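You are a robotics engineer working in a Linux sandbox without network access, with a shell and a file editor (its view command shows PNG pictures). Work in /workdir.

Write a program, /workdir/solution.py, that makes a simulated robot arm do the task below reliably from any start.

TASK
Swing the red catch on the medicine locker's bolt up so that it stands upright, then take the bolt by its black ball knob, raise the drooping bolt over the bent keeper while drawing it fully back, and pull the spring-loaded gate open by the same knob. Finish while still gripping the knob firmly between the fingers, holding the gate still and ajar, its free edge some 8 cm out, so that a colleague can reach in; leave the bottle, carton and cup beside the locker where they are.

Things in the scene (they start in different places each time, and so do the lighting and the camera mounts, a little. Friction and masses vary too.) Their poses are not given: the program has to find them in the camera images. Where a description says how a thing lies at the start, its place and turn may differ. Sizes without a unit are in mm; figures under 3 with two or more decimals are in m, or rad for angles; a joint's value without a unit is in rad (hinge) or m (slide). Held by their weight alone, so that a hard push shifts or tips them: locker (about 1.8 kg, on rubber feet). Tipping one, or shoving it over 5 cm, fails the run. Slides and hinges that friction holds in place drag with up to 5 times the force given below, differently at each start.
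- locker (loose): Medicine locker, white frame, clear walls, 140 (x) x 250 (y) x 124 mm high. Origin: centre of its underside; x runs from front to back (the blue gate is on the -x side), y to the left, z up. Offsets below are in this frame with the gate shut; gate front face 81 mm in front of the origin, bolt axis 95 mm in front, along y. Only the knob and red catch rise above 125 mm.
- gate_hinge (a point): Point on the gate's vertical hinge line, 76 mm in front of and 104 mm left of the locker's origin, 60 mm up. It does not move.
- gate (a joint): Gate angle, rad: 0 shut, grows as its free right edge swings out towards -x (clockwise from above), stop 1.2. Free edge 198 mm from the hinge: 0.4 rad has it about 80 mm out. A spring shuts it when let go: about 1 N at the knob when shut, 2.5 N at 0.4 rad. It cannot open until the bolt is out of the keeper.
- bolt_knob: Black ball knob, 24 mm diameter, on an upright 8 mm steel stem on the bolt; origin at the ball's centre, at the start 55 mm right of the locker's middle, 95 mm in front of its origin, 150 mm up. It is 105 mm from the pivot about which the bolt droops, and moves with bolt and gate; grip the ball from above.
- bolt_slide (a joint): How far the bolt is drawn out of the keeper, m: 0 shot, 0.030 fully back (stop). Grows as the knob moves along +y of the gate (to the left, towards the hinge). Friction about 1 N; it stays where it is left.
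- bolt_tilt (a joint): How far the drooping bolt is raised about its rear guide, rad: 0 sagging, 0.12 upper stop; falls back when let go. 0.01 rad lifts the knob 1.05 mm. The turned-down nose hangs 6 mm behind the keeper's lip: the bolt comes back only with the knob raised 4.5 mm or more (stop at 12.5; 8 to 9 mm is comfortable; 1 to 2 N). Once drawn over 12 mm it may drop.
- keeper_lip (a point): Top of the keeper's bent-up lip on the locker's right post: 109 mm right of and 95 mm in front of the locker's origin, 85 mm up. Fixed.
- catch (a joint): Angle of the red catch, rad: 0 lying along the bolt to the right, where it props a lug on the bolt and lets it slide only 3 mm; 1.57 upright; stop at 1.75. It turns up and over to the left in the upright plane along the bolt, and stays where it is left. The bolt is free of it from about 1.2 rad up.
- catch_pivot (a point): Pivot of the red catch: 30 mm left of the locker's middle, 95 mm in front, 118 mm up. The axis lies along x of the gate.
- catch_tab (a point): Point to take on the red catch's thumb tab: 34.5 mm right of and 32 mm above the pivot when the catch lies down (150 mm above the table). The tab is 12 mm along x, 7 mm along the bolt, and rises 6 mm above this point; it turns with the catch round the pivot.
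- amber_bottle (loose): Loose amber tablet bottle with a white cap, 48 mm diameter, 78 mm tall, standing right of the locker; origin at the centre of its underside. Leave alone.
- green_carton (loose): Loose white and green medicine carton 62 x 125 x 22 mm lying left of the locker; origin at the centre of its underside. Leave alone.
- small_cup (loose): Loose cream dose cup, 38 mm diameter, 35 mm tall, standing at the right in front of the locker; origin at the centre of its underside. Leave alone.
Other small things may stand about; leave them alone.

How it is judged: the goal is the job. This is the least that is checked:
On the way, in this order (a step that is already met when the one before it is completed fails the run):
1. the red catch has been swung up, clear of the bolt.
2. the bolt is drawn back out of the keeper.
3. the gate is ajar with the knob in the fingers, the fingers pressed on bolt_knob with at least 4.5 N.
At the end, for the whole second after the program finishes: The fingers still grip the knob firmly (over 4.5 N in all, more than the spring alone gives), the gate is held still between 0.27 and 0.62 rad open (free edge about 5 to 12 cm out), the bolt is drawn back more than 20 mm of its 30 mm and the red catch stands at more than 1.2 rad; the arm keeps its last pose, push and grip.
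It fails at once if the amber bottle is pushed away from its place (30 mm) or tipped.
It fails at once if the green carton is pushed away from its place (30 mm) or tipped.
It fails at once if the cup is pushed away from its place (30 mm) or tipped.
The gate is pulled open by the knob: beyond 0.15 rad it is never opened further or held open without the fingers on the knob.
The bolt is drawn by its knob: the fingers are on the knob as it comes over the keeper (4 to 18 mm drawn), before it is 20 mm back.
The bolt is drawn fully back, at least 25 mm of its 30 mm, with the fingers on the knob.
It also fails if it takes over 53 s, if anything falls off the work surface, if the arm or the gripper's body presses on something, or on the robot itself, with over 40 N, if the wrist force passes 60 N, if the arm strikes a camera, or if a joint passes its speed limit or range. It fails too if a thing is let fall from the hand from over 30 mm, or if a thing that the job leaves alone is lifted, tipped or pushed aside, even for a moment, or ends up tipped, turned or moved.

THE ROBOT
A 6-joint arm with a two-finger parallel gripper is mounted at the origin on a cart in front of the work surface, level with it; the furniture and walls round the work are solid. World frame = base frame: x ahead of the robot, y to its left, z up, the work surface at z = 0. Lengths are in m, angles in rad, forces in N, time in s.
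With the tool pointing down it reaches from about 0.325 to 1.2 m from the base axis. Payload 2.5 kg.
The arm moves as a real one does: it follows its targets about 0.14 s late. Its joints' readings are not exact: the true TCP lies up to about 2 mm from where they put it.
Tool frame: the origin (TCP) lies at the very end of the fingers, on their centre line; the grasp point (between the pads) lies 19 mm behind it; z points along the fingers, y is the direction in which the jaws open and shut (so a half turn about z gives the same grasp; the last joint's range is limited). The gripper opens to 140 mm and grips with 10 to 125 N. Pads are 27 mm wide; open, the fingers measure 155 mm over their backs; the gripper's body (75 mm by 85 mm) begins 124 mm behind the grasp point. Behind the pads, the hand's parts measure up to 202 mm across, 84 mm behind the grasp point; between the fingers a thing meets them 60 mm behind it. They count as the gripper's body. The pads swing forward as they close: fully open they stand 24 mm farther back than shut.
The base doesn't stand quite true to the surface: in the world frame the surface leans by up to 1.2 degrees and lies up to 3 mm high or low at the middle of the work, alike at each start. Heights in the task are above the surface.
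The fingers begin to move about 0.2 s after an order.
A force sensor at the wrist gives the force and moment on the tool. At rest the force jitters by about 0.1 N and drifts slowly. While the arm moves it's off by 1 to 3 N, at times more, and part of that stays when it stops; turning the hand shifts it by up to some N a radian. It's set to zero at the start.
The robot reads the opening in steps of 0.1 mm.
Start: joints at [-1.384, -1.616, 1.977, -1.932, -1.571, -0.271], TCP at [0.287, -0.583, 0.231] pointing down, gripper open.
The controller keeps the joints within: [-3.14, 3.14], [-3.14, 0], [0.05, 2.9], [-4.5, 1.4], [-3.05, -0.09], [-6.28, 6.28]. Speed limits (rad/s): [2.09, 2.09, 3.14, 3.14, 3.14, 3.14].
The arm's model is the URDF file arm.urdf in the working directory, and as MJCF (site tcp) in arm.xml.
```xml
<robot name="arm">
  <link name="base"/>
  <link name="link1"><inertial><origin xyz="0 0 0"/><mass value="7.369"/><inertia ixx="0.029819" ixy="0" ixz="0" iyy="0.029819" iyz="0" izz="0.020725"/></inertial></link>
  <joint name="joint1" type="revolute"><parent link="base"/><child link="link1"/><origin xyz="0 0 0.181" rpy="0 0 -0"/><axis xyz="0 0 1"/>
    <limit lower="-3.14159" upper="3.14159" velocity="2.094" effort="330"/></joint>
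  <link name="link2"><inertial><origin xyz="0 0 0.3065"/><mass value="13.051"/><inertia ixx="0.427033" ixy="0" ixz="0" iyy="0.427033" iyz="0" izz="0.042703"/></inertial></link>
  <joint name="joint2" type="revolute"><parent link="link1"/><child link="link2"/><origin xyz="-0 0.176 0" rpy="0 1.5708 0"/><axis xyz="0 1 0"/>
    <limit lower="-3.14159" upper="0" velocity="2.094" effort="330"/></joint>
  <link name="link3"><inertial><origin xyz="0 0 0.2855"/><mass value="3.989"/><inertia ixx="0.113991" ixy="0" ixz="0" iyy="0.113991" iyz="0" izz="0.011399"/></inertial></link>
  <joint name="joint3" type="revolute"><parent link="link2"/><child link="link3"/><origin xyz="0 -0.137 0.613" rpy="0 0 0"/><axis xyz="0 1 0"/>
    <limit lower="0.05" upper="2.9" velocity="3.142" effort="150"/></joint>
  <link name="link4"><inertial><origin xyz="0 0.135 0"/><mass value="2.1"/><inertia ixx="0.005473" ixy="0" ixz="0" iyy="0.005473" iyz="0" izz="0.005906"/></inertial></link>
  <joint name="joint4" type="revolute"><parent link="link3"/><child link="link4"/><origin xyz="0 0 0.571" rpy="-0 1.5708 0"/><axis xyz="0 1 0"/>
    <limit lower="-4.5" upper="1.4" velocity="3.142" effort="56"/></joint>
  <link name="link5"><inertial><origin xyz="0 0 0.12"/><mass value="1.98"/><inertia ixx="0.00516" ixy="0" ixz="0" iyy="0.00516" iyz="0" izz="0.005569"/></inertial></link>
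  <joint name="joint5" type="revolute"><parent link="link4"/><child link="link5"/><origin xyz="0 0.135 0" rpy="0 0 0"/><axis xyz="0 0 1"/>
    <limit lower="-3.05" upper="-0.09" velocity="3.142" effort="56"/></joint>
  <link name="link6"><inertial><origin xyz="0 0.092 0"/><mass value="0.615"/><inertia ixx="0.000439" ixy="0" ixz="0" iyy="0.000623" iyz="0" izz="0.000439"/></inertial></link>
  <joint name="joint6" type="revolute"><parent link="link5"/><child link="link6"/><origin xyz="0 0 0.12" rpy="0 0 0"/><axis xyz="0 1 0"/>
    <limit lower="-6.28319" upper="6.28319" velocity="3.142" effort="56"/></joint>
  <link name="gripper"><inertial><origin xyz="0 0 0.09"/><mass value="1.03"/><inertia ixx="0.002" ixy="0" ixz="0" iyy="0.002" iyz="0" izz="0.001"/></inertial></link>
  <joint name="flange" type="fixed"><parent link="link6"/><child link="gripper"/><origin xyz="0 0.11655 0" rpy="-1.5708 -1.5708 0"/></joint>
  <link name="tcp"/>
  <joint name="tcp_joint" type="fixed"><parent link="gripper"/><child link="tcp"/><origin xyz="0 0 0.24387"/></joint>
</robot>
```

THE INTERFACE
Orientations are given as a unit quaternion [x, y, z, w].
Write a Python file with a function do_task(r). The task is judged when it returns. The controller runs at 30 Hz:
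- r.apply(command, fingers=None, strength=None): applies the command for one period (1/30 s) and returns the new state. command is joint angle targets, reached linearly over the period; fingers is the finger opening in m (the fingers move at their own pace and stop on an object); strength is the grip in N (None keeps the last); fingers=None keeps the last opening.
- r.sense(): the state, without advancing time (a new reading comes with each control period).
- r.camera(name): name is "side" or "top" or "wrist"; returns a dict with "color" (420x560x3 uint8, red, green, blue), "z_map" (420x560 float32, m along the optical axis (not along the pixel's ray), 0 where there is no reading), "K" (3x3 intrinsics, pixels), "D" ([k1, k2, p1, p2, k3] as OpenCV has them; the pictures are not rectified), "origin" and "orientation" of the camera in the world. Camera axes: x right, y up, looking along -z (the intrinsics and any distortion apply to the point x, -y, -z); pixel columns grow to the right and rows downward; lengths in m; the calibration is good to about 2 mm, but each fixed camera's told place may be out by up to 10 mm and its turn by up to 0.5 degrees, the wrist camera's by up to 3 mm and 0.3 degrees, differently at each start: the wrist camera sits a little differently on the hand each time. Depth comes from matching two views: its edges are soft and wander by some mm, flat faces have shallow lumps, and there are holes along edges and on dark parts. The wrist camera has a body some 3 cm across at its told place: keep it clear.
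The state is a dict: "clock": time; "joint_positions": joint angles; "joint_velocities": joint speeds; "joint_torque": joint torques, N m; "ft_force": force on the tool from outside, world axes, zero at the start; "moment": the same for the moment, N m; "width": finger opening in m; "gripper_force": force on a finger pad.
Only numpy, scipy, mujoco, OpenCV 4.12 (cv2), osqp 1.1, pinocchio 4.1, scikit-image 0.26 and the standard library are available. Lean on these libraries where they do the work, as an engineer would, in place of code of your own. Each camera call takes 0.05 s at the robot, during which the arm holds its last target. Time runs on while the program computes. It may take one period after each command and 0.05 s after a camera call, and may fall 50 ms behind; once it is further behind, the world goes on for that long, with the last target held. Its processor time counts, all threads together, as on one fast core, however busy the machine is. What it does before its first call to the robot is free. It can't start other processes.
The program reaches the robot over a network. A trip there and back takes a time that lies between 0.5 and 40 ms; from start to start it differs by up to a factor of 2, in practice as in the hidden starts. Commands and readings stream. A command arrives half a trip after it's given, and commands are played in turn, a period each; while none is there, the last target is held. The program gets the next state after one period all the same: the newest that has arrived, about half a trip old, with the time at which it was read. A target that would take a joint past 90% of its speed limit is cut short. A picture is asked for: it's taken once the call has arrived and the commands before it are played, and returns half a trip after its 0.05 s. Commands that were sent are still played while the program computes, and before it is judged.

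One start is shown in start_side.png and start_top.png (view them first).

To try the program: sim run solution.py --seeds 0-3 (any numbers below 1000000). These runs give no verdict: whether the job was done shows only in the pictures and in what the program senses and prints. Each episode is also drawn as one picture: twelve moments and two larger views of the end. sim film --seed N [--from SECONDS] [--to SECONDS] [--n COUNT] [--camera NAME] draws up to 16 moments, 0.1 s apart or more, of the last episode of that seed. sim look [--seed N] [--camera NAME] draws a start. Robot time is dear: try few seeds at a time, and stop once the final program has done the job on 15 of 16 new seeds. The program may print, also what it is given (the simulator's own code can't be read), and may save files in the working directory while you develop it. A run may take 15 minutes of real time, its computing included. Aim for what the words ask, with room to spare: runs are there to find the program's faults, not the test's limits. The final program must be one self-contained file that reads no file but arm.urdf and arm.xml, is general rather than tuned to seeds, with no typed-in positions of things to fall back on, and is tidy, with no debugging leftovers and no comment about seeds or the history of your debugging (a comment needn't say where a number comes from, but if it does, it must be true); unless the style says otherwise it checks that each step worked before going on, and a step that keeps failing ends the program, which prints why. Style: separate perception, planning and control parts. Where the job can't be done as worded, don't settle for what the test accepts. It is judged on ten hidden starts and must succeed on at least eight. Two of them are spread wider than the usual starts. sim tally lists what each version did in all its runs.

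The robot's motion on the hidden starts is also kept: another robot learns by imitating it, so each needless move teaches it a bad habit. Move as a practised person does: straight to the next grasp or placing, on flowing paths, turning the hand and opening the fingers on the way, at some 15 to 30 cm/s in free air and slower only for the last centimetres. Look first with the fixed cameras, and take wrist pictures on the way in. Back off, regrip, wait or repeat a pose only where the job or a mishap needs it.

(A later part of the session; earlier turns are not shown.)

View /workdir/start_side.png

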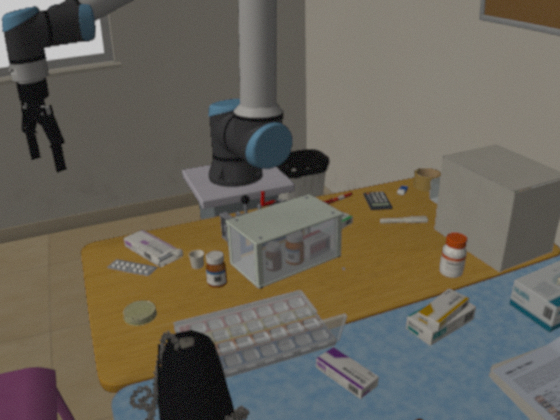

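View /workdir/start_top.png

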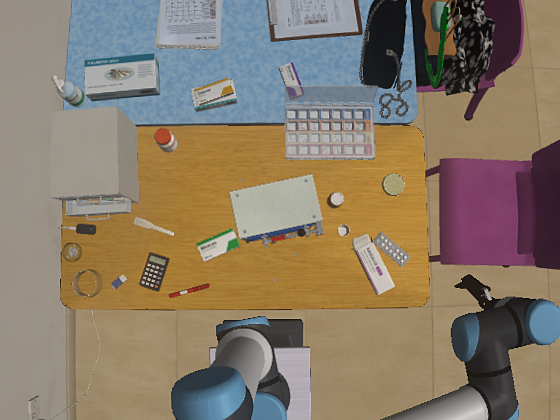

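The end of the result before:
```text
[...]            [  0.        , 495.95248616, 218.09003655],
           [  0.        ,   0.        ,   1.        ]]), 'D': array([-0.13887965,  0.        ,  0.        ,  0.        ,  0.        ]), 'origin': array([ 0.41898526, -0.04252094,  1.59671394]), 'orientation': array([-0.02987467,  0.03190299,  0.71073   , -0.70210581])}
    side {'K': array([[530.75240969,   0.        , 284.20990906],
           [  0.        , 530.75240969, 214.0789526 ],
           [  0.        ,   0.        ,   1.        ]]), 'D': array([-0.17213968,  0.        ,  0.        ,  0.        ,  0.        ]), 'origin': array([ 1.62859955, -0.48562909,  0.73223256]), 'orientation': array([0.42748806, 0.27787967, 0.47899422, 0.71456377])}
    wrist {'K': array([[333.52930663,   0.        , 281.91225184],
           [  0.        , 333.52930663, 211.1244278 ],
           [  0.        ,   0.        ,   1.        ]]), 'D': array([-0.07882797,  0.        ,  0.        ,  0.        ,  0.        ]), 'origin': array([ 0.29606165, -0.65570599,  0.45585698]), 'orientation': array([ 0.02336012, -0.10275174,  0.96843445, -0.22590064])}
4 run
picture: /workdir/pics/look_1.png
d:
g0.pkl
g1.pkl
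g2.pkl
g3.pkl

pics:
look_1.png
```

```bash
cd /workdir; cat > v.py <<'E'
import pickle,numpy as np,cv2
from scipy.spatial.transform import Rotation as Ro
def cloud(c):
    h,w=c['z_map'].shape
    u,v=np.meshgrid(np.arange(w),np.arange(h))
    n=cv2.undistortPoints(np.stack([u,v],-1).reshape(-1,1,2).astype(float),c['K'],c['D']).reshape(h,w,2)
    z=c['z_map']
    p=np.stack([n[...,0]*z,-n[...,1]*z,-z],-1)
    return p@Ro.from_quat(c['orientation']).as_matrix().T+c['origin']
if __name__=='__main__':
  rows=[]
  for i in range(4):
    d=pickle.load(open(f'd/g{i}.pkl','rb'));row=[]
    for n,(x,y) in (('top',(190,140)),('side',(195,165))):
        c=d[n];P=cloud(c)
        hz=cv2.applyColorMap(np.clip((P[...,2]+.02)/.2*255,0,255).astype('uint8'),cv2.COLORMAP_TURBO);hz[c['z_map']==0]=0
        for im in (c['color'][...,::-1],hz): row.append(cv2.resize(im[y:y+140,x:x+170],None,fx=3,fy=3,interpolation=cv2.INTER_NEAREST))
    rows.append(np.hstack(row))
  cv2.imwrite('pics/a.png',np.vstack(rows))
E
python3 v.py
```

View /workdir/pics/a.png

View /workdir/pics/look_1.png

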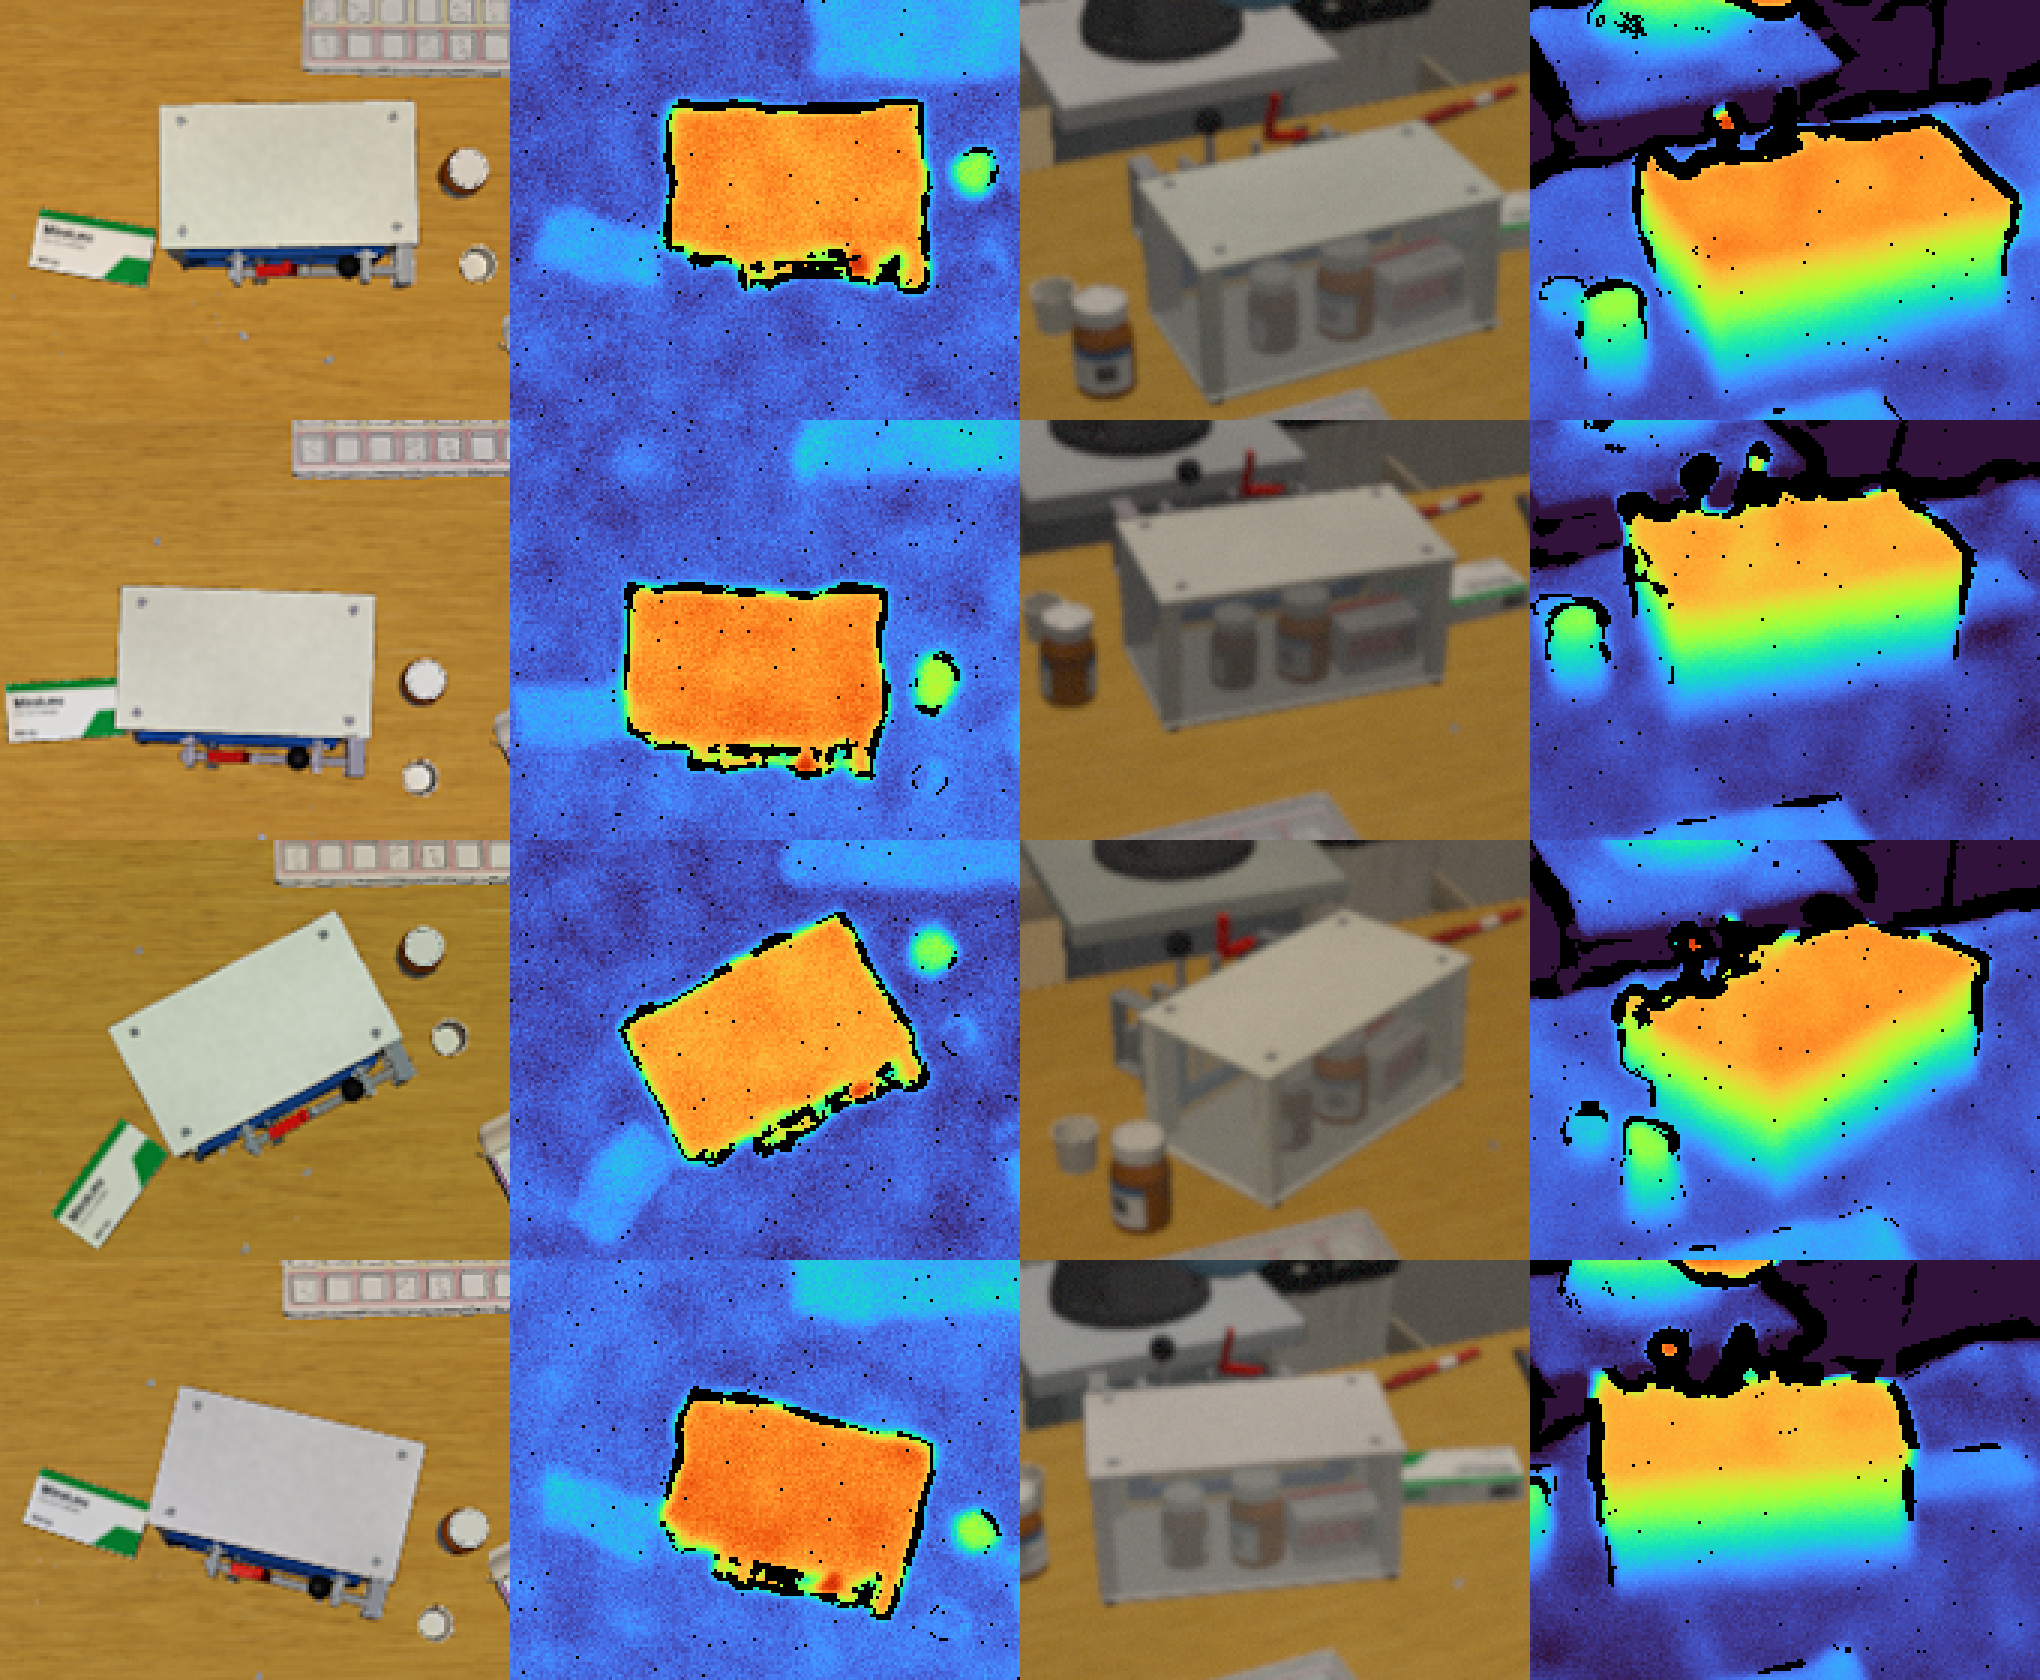

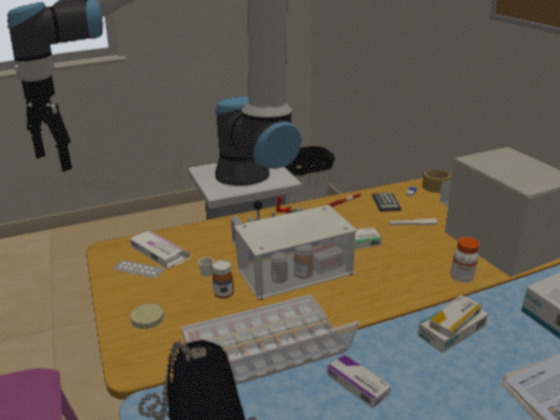

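```bash
cd /workdir; cat > probe.py <<'E'
import pickle, os, numpy as np, cv2, mujoco
from scipy.spatial.transform import Rotation as Ro
m=mujoco.MjModel.from_xml_path('arm.xml');D=mujoco.MjData(m)
def fk(q):
    D.qpos[:]=q;mujoco.mj_kinematics(m,D);mujoco.mj_comPos(m,D);return D.site_xpos[0].copy(),D.site_xmat[0].reshape(3,3).copy()
def ik(p,R,q):
    q=q.copy();J=np.zeros((6,6))
    for _ in range(30):
        a,b=fk(q);e=np.r_[p-a,Ro.from_matrix(R@b.T).as_rotvec()]
        if abs(e).max()<1e-6:break
        mujoco.mj_jacSite(m,D,J[:3],J[3:],0);dq=np.linalg.solve(J,e);q+=dq/max(1,abs(dq).max()/.3)
    return q
def cloud(c):
    h,w=c['z_map'].shape
    u,v=np.meshgrid(np.arange(w),np.arange(h))
    n=cv2.undistortPoints(np.stack([u,v],-1).reshape(-1,1,2).astype(float),c['K'],c['D']).reshape(h,w,2)
    z=c['z_map']
    p=np.stack([n[...,0]*z,-n[...,1]*z,-z],-1)
    return p@Ro.from_quat(c['orientation']).as_matrix().T+c['origin']
def coarse(c):
    P=cloud(c);mk=((abs(P[...,2]-.124)<.018)&(c['z_map']>0)).astype('uint8')
    hsv=cv2.cvtColor(c['color'],cv2.COLOR_RGB2HSV);mk&=hsv[...,1]<70
    mk=cv2.morphologyEx(cv2.morphologyEx(mk,cv2.MORPH_CLOSE,np.ones((2,2))),cv2.MORPH_OPEN,np.ones((9,9)))
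    n,l=cv2.connectedComponents(mk);best=[]
    for i in range(1,n):
        ce,(a,b),an=cv2.minAreaRect(P[l==i][:,:2].astype('f4'))
        if a>b:a,b,an=b,a,an+90
        an=(an+90)%180-90
        best.append((abs(a-.14)+abs(b-.25),ce,a,b,an))
    return min(best)
def down(y): 
    return np.array([[-np.sin(y),np.cos(y),0],[np.cos(y),np.sin(y),0],[0,0,-1]])
def do_task(r):
    top=r.camera('top');side=r.camera('side');w0=r.camera('wrist');b=coarse(top);print(b);yaw=np.radians(b[4]);Rl=Ro.from_euler('z',yaw).as_matrix();o=np.r_[b[1],0]
    q=r.sense()['joint_positions'];out=[(w0,r.sense())]
    R=down(yaw+SG)
    for p,T,w in (([-.095,-.03,.30],3,.05),([-.095,-.01,.24],.8,.05),([-.095,-.0045,.19],.8,.04),([-.095,-.0045,.19],.5,.012)):
        q1=ik(o+Rl@p,R,q);n=int(T*30)
        for k in range(1,n+1):
            s=k/n;s=s**3*(10-15*s+6*s*s);st=r.apply(q+(q1-q)*s,w,10)
            if T==3 and k==66: out.append((r.camera('wrist'),st))
            if T==.5:print(st['clock'],st['width'])
        q=q1
        for k in range(10):st=r.apply(q)
        out.append((r.camera('wrist'),st));print(st['ft_force'],q)
    pickle.dump(dict(top=top,side=side,w=out),open(f'd/p{int(b[4])}.pkl','wb'))
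SG=0
if __name__=='__main__':
    q=np.array([-1.384, -1.616, 1.977, -1.932, -1.571, -0.271]);print(fk(q))
    for i in range(4):
        d=pickle.load(open(f'd/g{i}.pkl','rb'));print(coarse(d['top']))
    p,R=fk(d['s']['joint_positions']);print(R.T@(d['wrist']['origin']-p),R.T@Ro.from_quat(d['wrist']['orientation']).as_matrix())
    for y in (0,np.pi-.001):print(ik(np.array([.45,0,.2]),down(y),q))
E
python3 probe.py
```

```text
(array([ 0.28726125, -0.58336806,  0.23129264]), array([[ 4.41975712e-01, -8.97027002e-01, -1.66964894e-04],
       [-8.97027007e-01, -4.41975671e-01, -2.32359542e-04],
       [ 1.34638363e-04,  2.52469293e-04, -9.99999959e-01]]))
(0.1299858397245407, (0.5569242238998413, -0.07163314521312714), 0.24850545823574066, 0.27148038148880005, -88.05686473846436)
(0.050048292279243456, (0.512698769569397, -0.045181602239608765), 0.18748337030410767, 0.2474350780248642, -0.8069305419921875)
(0.06522658526897429, (0.546211302280426, -0.06551334261894226), 0.19981691241264343, 0.24459032714366913, 28.828794479370117)
(0.09479522764682768, (0.5181548595428467, -0.06795629858970642), 0.23325498402118683, 0.24845975637435913, -15.502090454101562)
[ 0.06902824  0.02423902 -0.22465044] [[ 3.84062849e-04  9.77794925e-01  2.09563681e-01]
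 [ 9.99999213e-01 -6.25765118e-04  1.08705578e-03]
 [ 1.19405526e-03  2.09563099e-01 -9.77794397e-01]]
[-0.39701397 -1.98416073  2.30846408 -1.89510364 -1.57079775 -1.96780663]
[-0.39701476 -1.98416211  2.30846634 -1.8951113  -1.57079491  1.17478524]
```

```bash
cd /workdir; sed -i 's/^SG=0/SG=np.pi/; s/P\[l==i\]/P[(l==i)\&(c["z_map"]>0)]/' probe.py; python3 probe.py | head -7; sim run probe.py --seeds 0-1; ls d pics
```

```text
(array([ 0.28726125, -0.58336806,  0.23129264]), array([[ 4.41975712e-01, -8.97027002e-01, -1.66964894e-04],
       [-8.97027007e-01, -4.41975671e-01, -2.32359542e-04],
       [ 1.34638363e-04,  2.52469293e-04, -9.99999959e-01]]))
(0.002801119685173048, (0.6248123049736023, -0.0697382390499115), 0.13987189531326294, 0.24732698500156403, 0.9372119903564453)
(0.004145458936691271, (0.5356479287147522, -0.04550483822822571), 0.14158053696155548, 0.2474350780248642, -0.8069305419921875)
(0.0137199169397354, (0.5700230598449707, -0.05293174088001251), 0.14880792796611786, 0.24508801102638245, 24.223695755004883)
(0.004710272550582872, (0.561558723449707, -0.07999496161937714), 0.14317002892494202, 0.24845975637435913, -15.502090454101562)
seed 0: ran (8.24 s)
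  peaks (forces smoothed over 0.04 s; joint_speed as a share of its limit): {'wrist_N': 2.29, 'joint_speed': 0.26}
  printed:
    (0.002801119685173048, (0.6248123049736023, -0.0697382390499115), 0.13987189531326294, 0.24732698500156403, 0.9372119903564453)
    [ 2.73397306 -1.29630303 -0.109721  ] [-0.51686121 -1.85055043  2.04395632 -1.76421273 -1.57079446  1.03758136]
    [ 2.76250331e+00 -1.47895753e+00 -9.97094239e-04] [-0.48269418 -1.82971289  2.13779714 -1.87889115 -1.57079457  1.07174839]
    [ 3.16832502 -1.17692277 -0.06559757] [-0.47313864 -1.79665966  2.20743037 -1.98157763 -1.5707946   1.08130393]
    6.075 0.040005
    6.1083 0.040005
    6.1417 0.040005
    6.175 0.040005
    6.2083 0.040005
    6.2417 0.040005
    6.275 0.036015
    6.3083 0.028035
    6.3417 0.01974
    6.375 0.013125000000000001
    6.4083 0.012075
    6.4417 0.01197
    6.475 0.01197
    6.5083 0.01197
    6.5417 0.01197
    [ 3.09978511 -1.31079552 -0.21391309] [-0.47313864 -1.79665966  2.20743037 -1.98157763 -1.5707946   1.08130393]
seed 1: ran (8.25 s)
  peaks (forces smoothed over 0.04 s; joint_speed as a share of its limit): {'wrist_N': 2.13, 'joint_speed': 0.24}
  printed:
    (0.0137199169397354, (0.5700230598449707, -0.05293174088001251), 0.14880792796611786, 0.24508801102638245, 24.223695755004883)
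    [-0.29734093  0.16430631 -0.17589663] [-0.58440047 -1.90855382  2.08271578 -1.74496759 -1.57079322  0.56361628]
    [-0.07295064  0.28181725 -0.07054273] [-0.56139309 -1.90634135  2.18924635 -1.85371071 -1.57079327  0.58662367]
    [-0.39074774 -0.0936294   0.21339437] [-0.55480965 -1.87924046  2.2646287  -1.95619396 -1.57079328  0.5932071 ]
    6.075 0.040005
    6.1083 0.040005
    6.1417 0.040005
    6.175 0.040005
    6.2083 0.040005
    6.2417 0.040005
    6.275 0.037695
    6.3083 0.030135000000000002
    6.3417 0.021840000000000002
    6.375 0.013965
    6.4083 0.01218
    6.4417 0.01197
    6.475 0.01197
    6.5083 0.01197
    6.5417 0.01197
    [-0.32293858  0.18518258  0.14993048] [-0.55480965 -1.87924046  2.2646287  -1.95619396 -1.57079328  0.5932071 ]
seed 0 drawn, picture: /workdir/pics/film_6_0.png
seed 1 drawn, picture: /workdir/pics/film_6_1.png
2 run
d:
g0.pkl
g1.pkl
g2.pkl
g3.pkl
p0.pkl
p24.pkl

pics:
a.png
film_6_0.png
film_6_1.png
look_1.png
```

```bash
cd /workdir; cat > v2.py <<'E'
from v import *
rows=[]
A=[pickle.load(open(f'd/{f}.pkl','rb'))['w'] for f in ('p0','p24')]
for k in (1,2,3,5):
    row=[]
    for j,w in enumerate(A):
        c=w[k][0];P=cloud(c)
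        hz=cv2.applyColorMap(np.clip((P[...,2]-.05)/.2*255,0,255).astype('uint8'),cv2.COLORMAP_TURBO);hz[c['z_map']==0]=0
        row+=[c['color'][...,::-1],hz][:j+1]
    rows.append(np.hstack(row))
cv2.imwrite('pics/a.png',np.vstack(rows))
E
python3 v2.py
```

View /workdir/pics/a.png

View /workdir/pics/film_6_1.png

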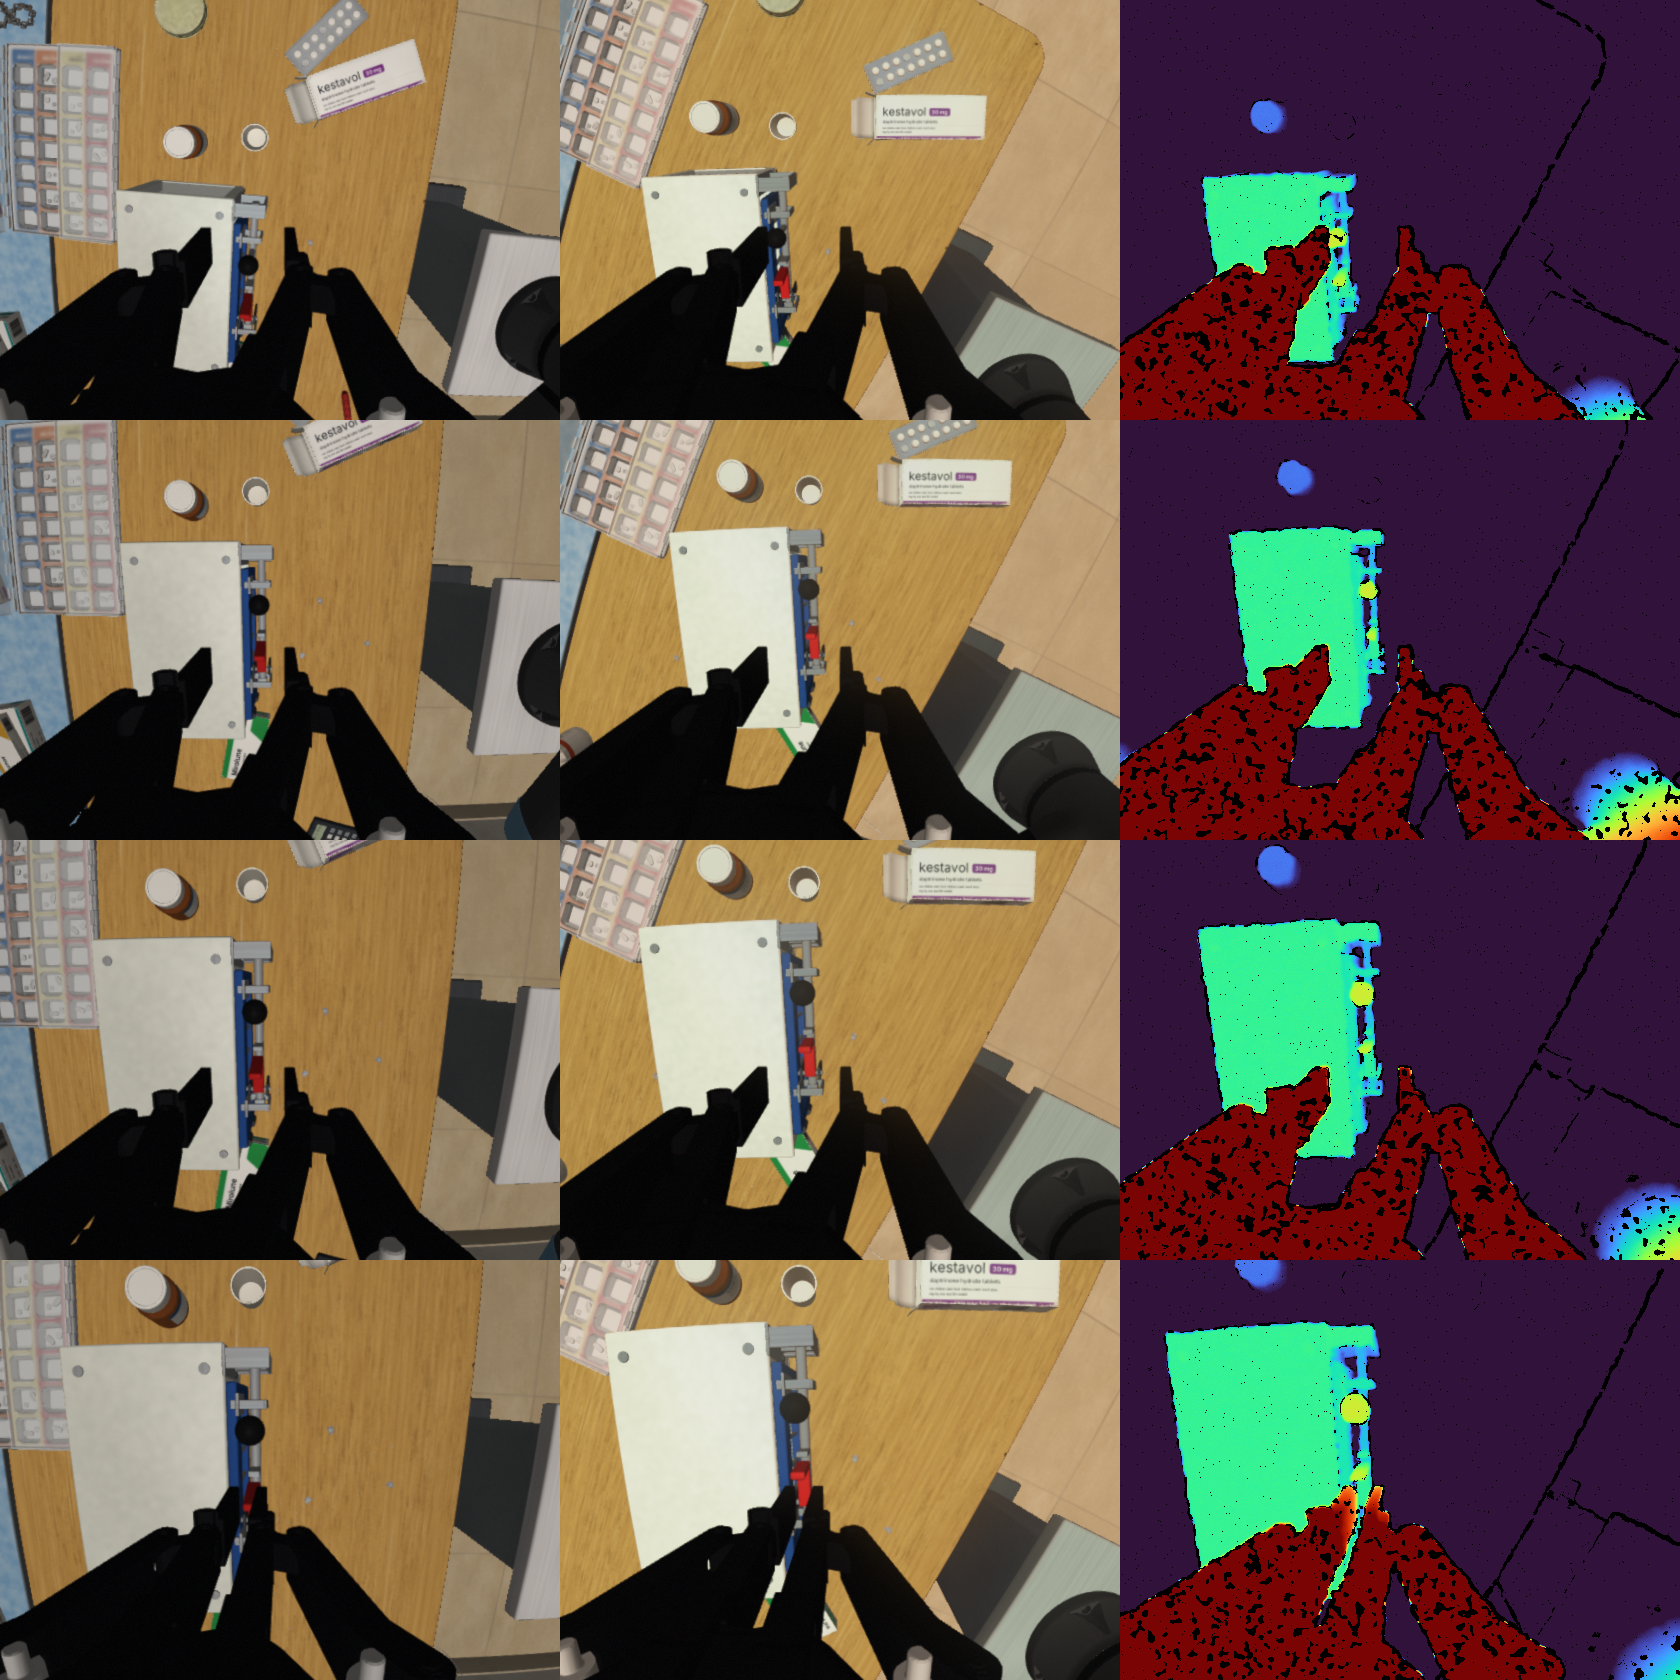

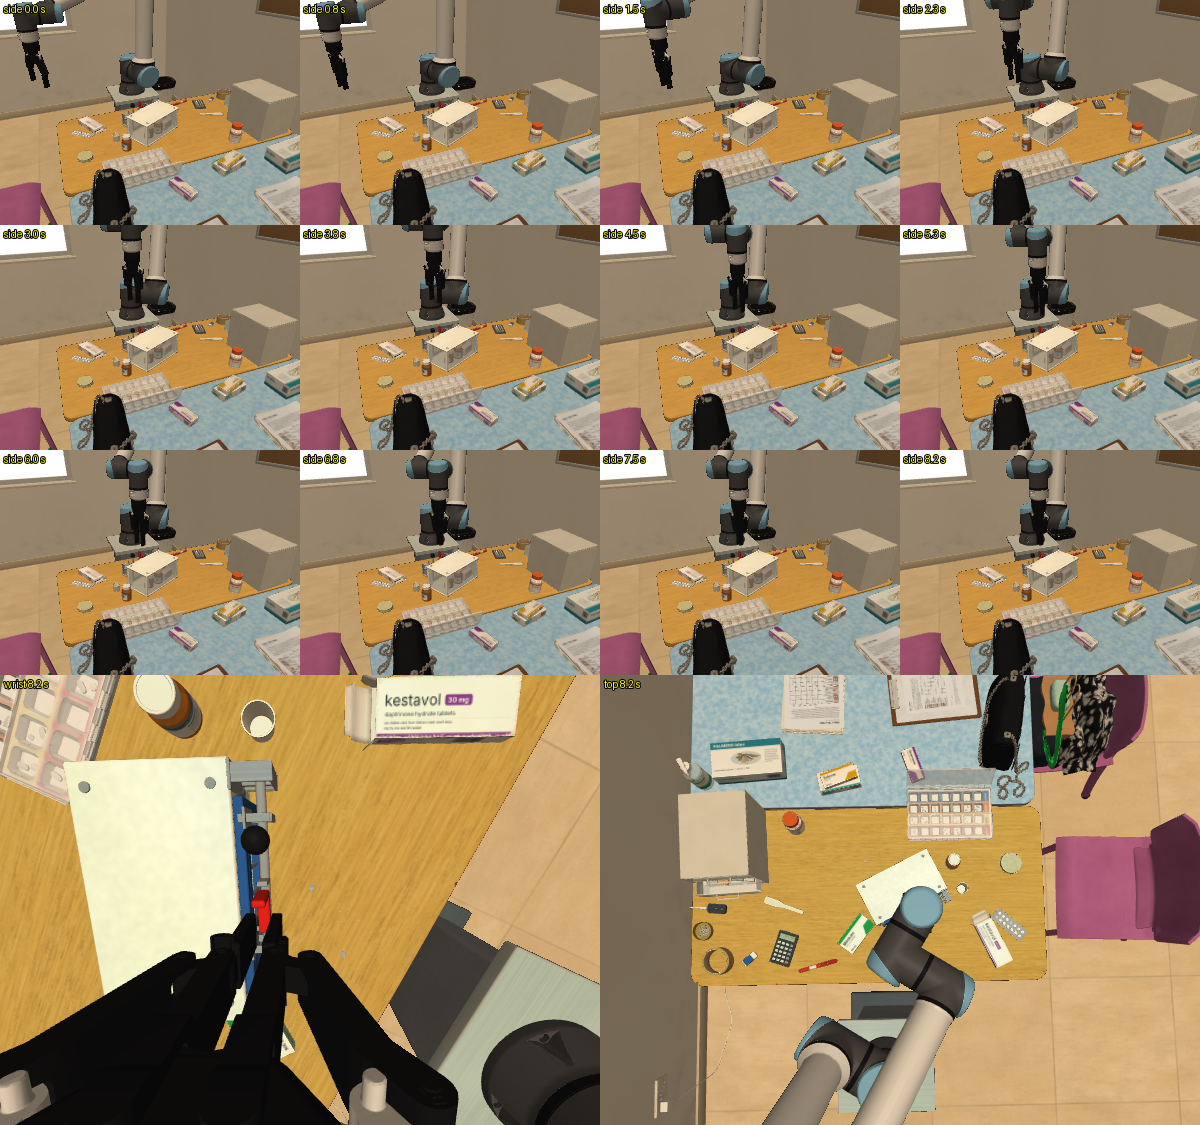

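```bash
cd /workdir; cat > v3.py <<'E'
from v import *
from probe import fk,coarse
def proj(c,P):
    p=(np.atleast_2d(P)-c['origin'])@Ro.from_quat(c['orientation']).as_matrix()*[1,-1,-1]
    return cv2.projectPoints(p,np.zeros(3),np.zeros(3),c['K'],c['D'])[0][:,0]
np.set_printoptions(precision=4,suppress=True)
rows=[]
for f in ('p0','p24'):
    d=pickle.load(open(f'd/{f}.pkl','rb'));b=coarse(d['top']);Rl=Ro.from_euler('z',b[4],degrees=True).as_matrix();o=np.r_[b[1],0]
    row=[]
    for k,(c,s) in enumerate(d['w']):
        p,R=fk(s['joint_positions'])
        if k:
            P=(cloud(c)-o)@Rl;m=(abs(P[...,0])<.06)&(abs(P[...,1])<.11)&(abs(P[...,2]-.124)<.012)
            Q=P[m];co=np.linalg.lstsq(np.c_[Q[:,:2],np.ones(len(Q))],Q[:,2],rcond=None)
            kb=P[(np.linalg.norm(P-[-.095,-.055,.155],axis=-1)<.025)&(P[...,2]>.145)]
            print(f,k,co[0],np.sqrt(co[1]/len(Q)),kb.mean(0),kb[:,2].max(),R.T@(c['origin']-p))
        if k in (0,3,4):
            S=6;im=cv2.resize(((c['color'][...,::-1]/255.)**.6*255).astype('uint8'),None,fx=S,fy=S,interpolation=cv2.INTER_CUBIC)
            for sx in(-1,1):
              for sy in(-1,1):
                for z in (0,-.03):
                  u=proj(c,p+R@[sx*.0135,sy*s['width']/2,z-(.024 if k==0 else 0)])[0];cv2.circle(im,tuple(((u+.5)*S).astype(int)),3,(0,255,0),-1)
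            if k: row.append(im[130*S:290*S,170*S:320*S])
    rows.append(np.hstack(row))
cv2.imwrite('pics/a.png',np.vstack(rows))
E
python3 v3.py
```

View /workdir/pics/a.png

```text
p0 1 [0.0023 0.0005 0.1276] [0.0012] [-0.0909 -0.0511  0.1607] 0.16631972021936378 [ 0.067   0.0238 -0.2249]
p0 2 [0.0014 0.002  0.1272] [0.001] [-0.0918 -0.0495  0.1593] 0.16636558379356461 [ 0.069   0.0242 -0.2247]
p0 3 [0.0016 0.0019 0.1271] [0.0009] [-0.0928 -0.0514  0.1599] 0.16560060143754515 [ 0.069   0.0242 -0.2247]
p0 4 [0.0015 0.0013 0.1272] [0.0009] [-0.0936 -0.0505  0.16  ] 0.1657480363602475 [ 0.069   0.0242 -0.2246]
p0 5 [0.002  0.001  0.1271] [0.0008] [-0.0931 -0.0502  0.16  ] 0.1665380642617445 [ 0.069   0.0242 -0.2246]
p24 1 [0.0091 0.0039 0.1267] [0.0018] [-0.084  -0.0677  0.1595] 0.16851148913603323 [ 0.0657  0.0223 -0.2251]
p24 2 [0.006  0.0051 0.1263] [0.0012] [-0.0821 -0.0661  0.1596] 0.16581827386147616 [ 0.069   0.0242 -0.2247]
p24 3 [0.0028 0.0051 0.1264] [0.0012] [-0.0832 -0.066   0.1606] 0.16522578873112506 [ 0.069   0.0242 -0.2246]
p24 4 [0.0042 0.0057 0.1264] [0.0013] [-0.0843 -0.0663  0.1602] 0.16534426625720514 [ 0.069   0.0242 -0.2246]
p24 5 [0.0031 0.0052 0.1264] [0.0012] [-0.0841 -0.0662  0.1604] 0.16537431884613965 [ 0.069   0.0242 -0.2246]
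```

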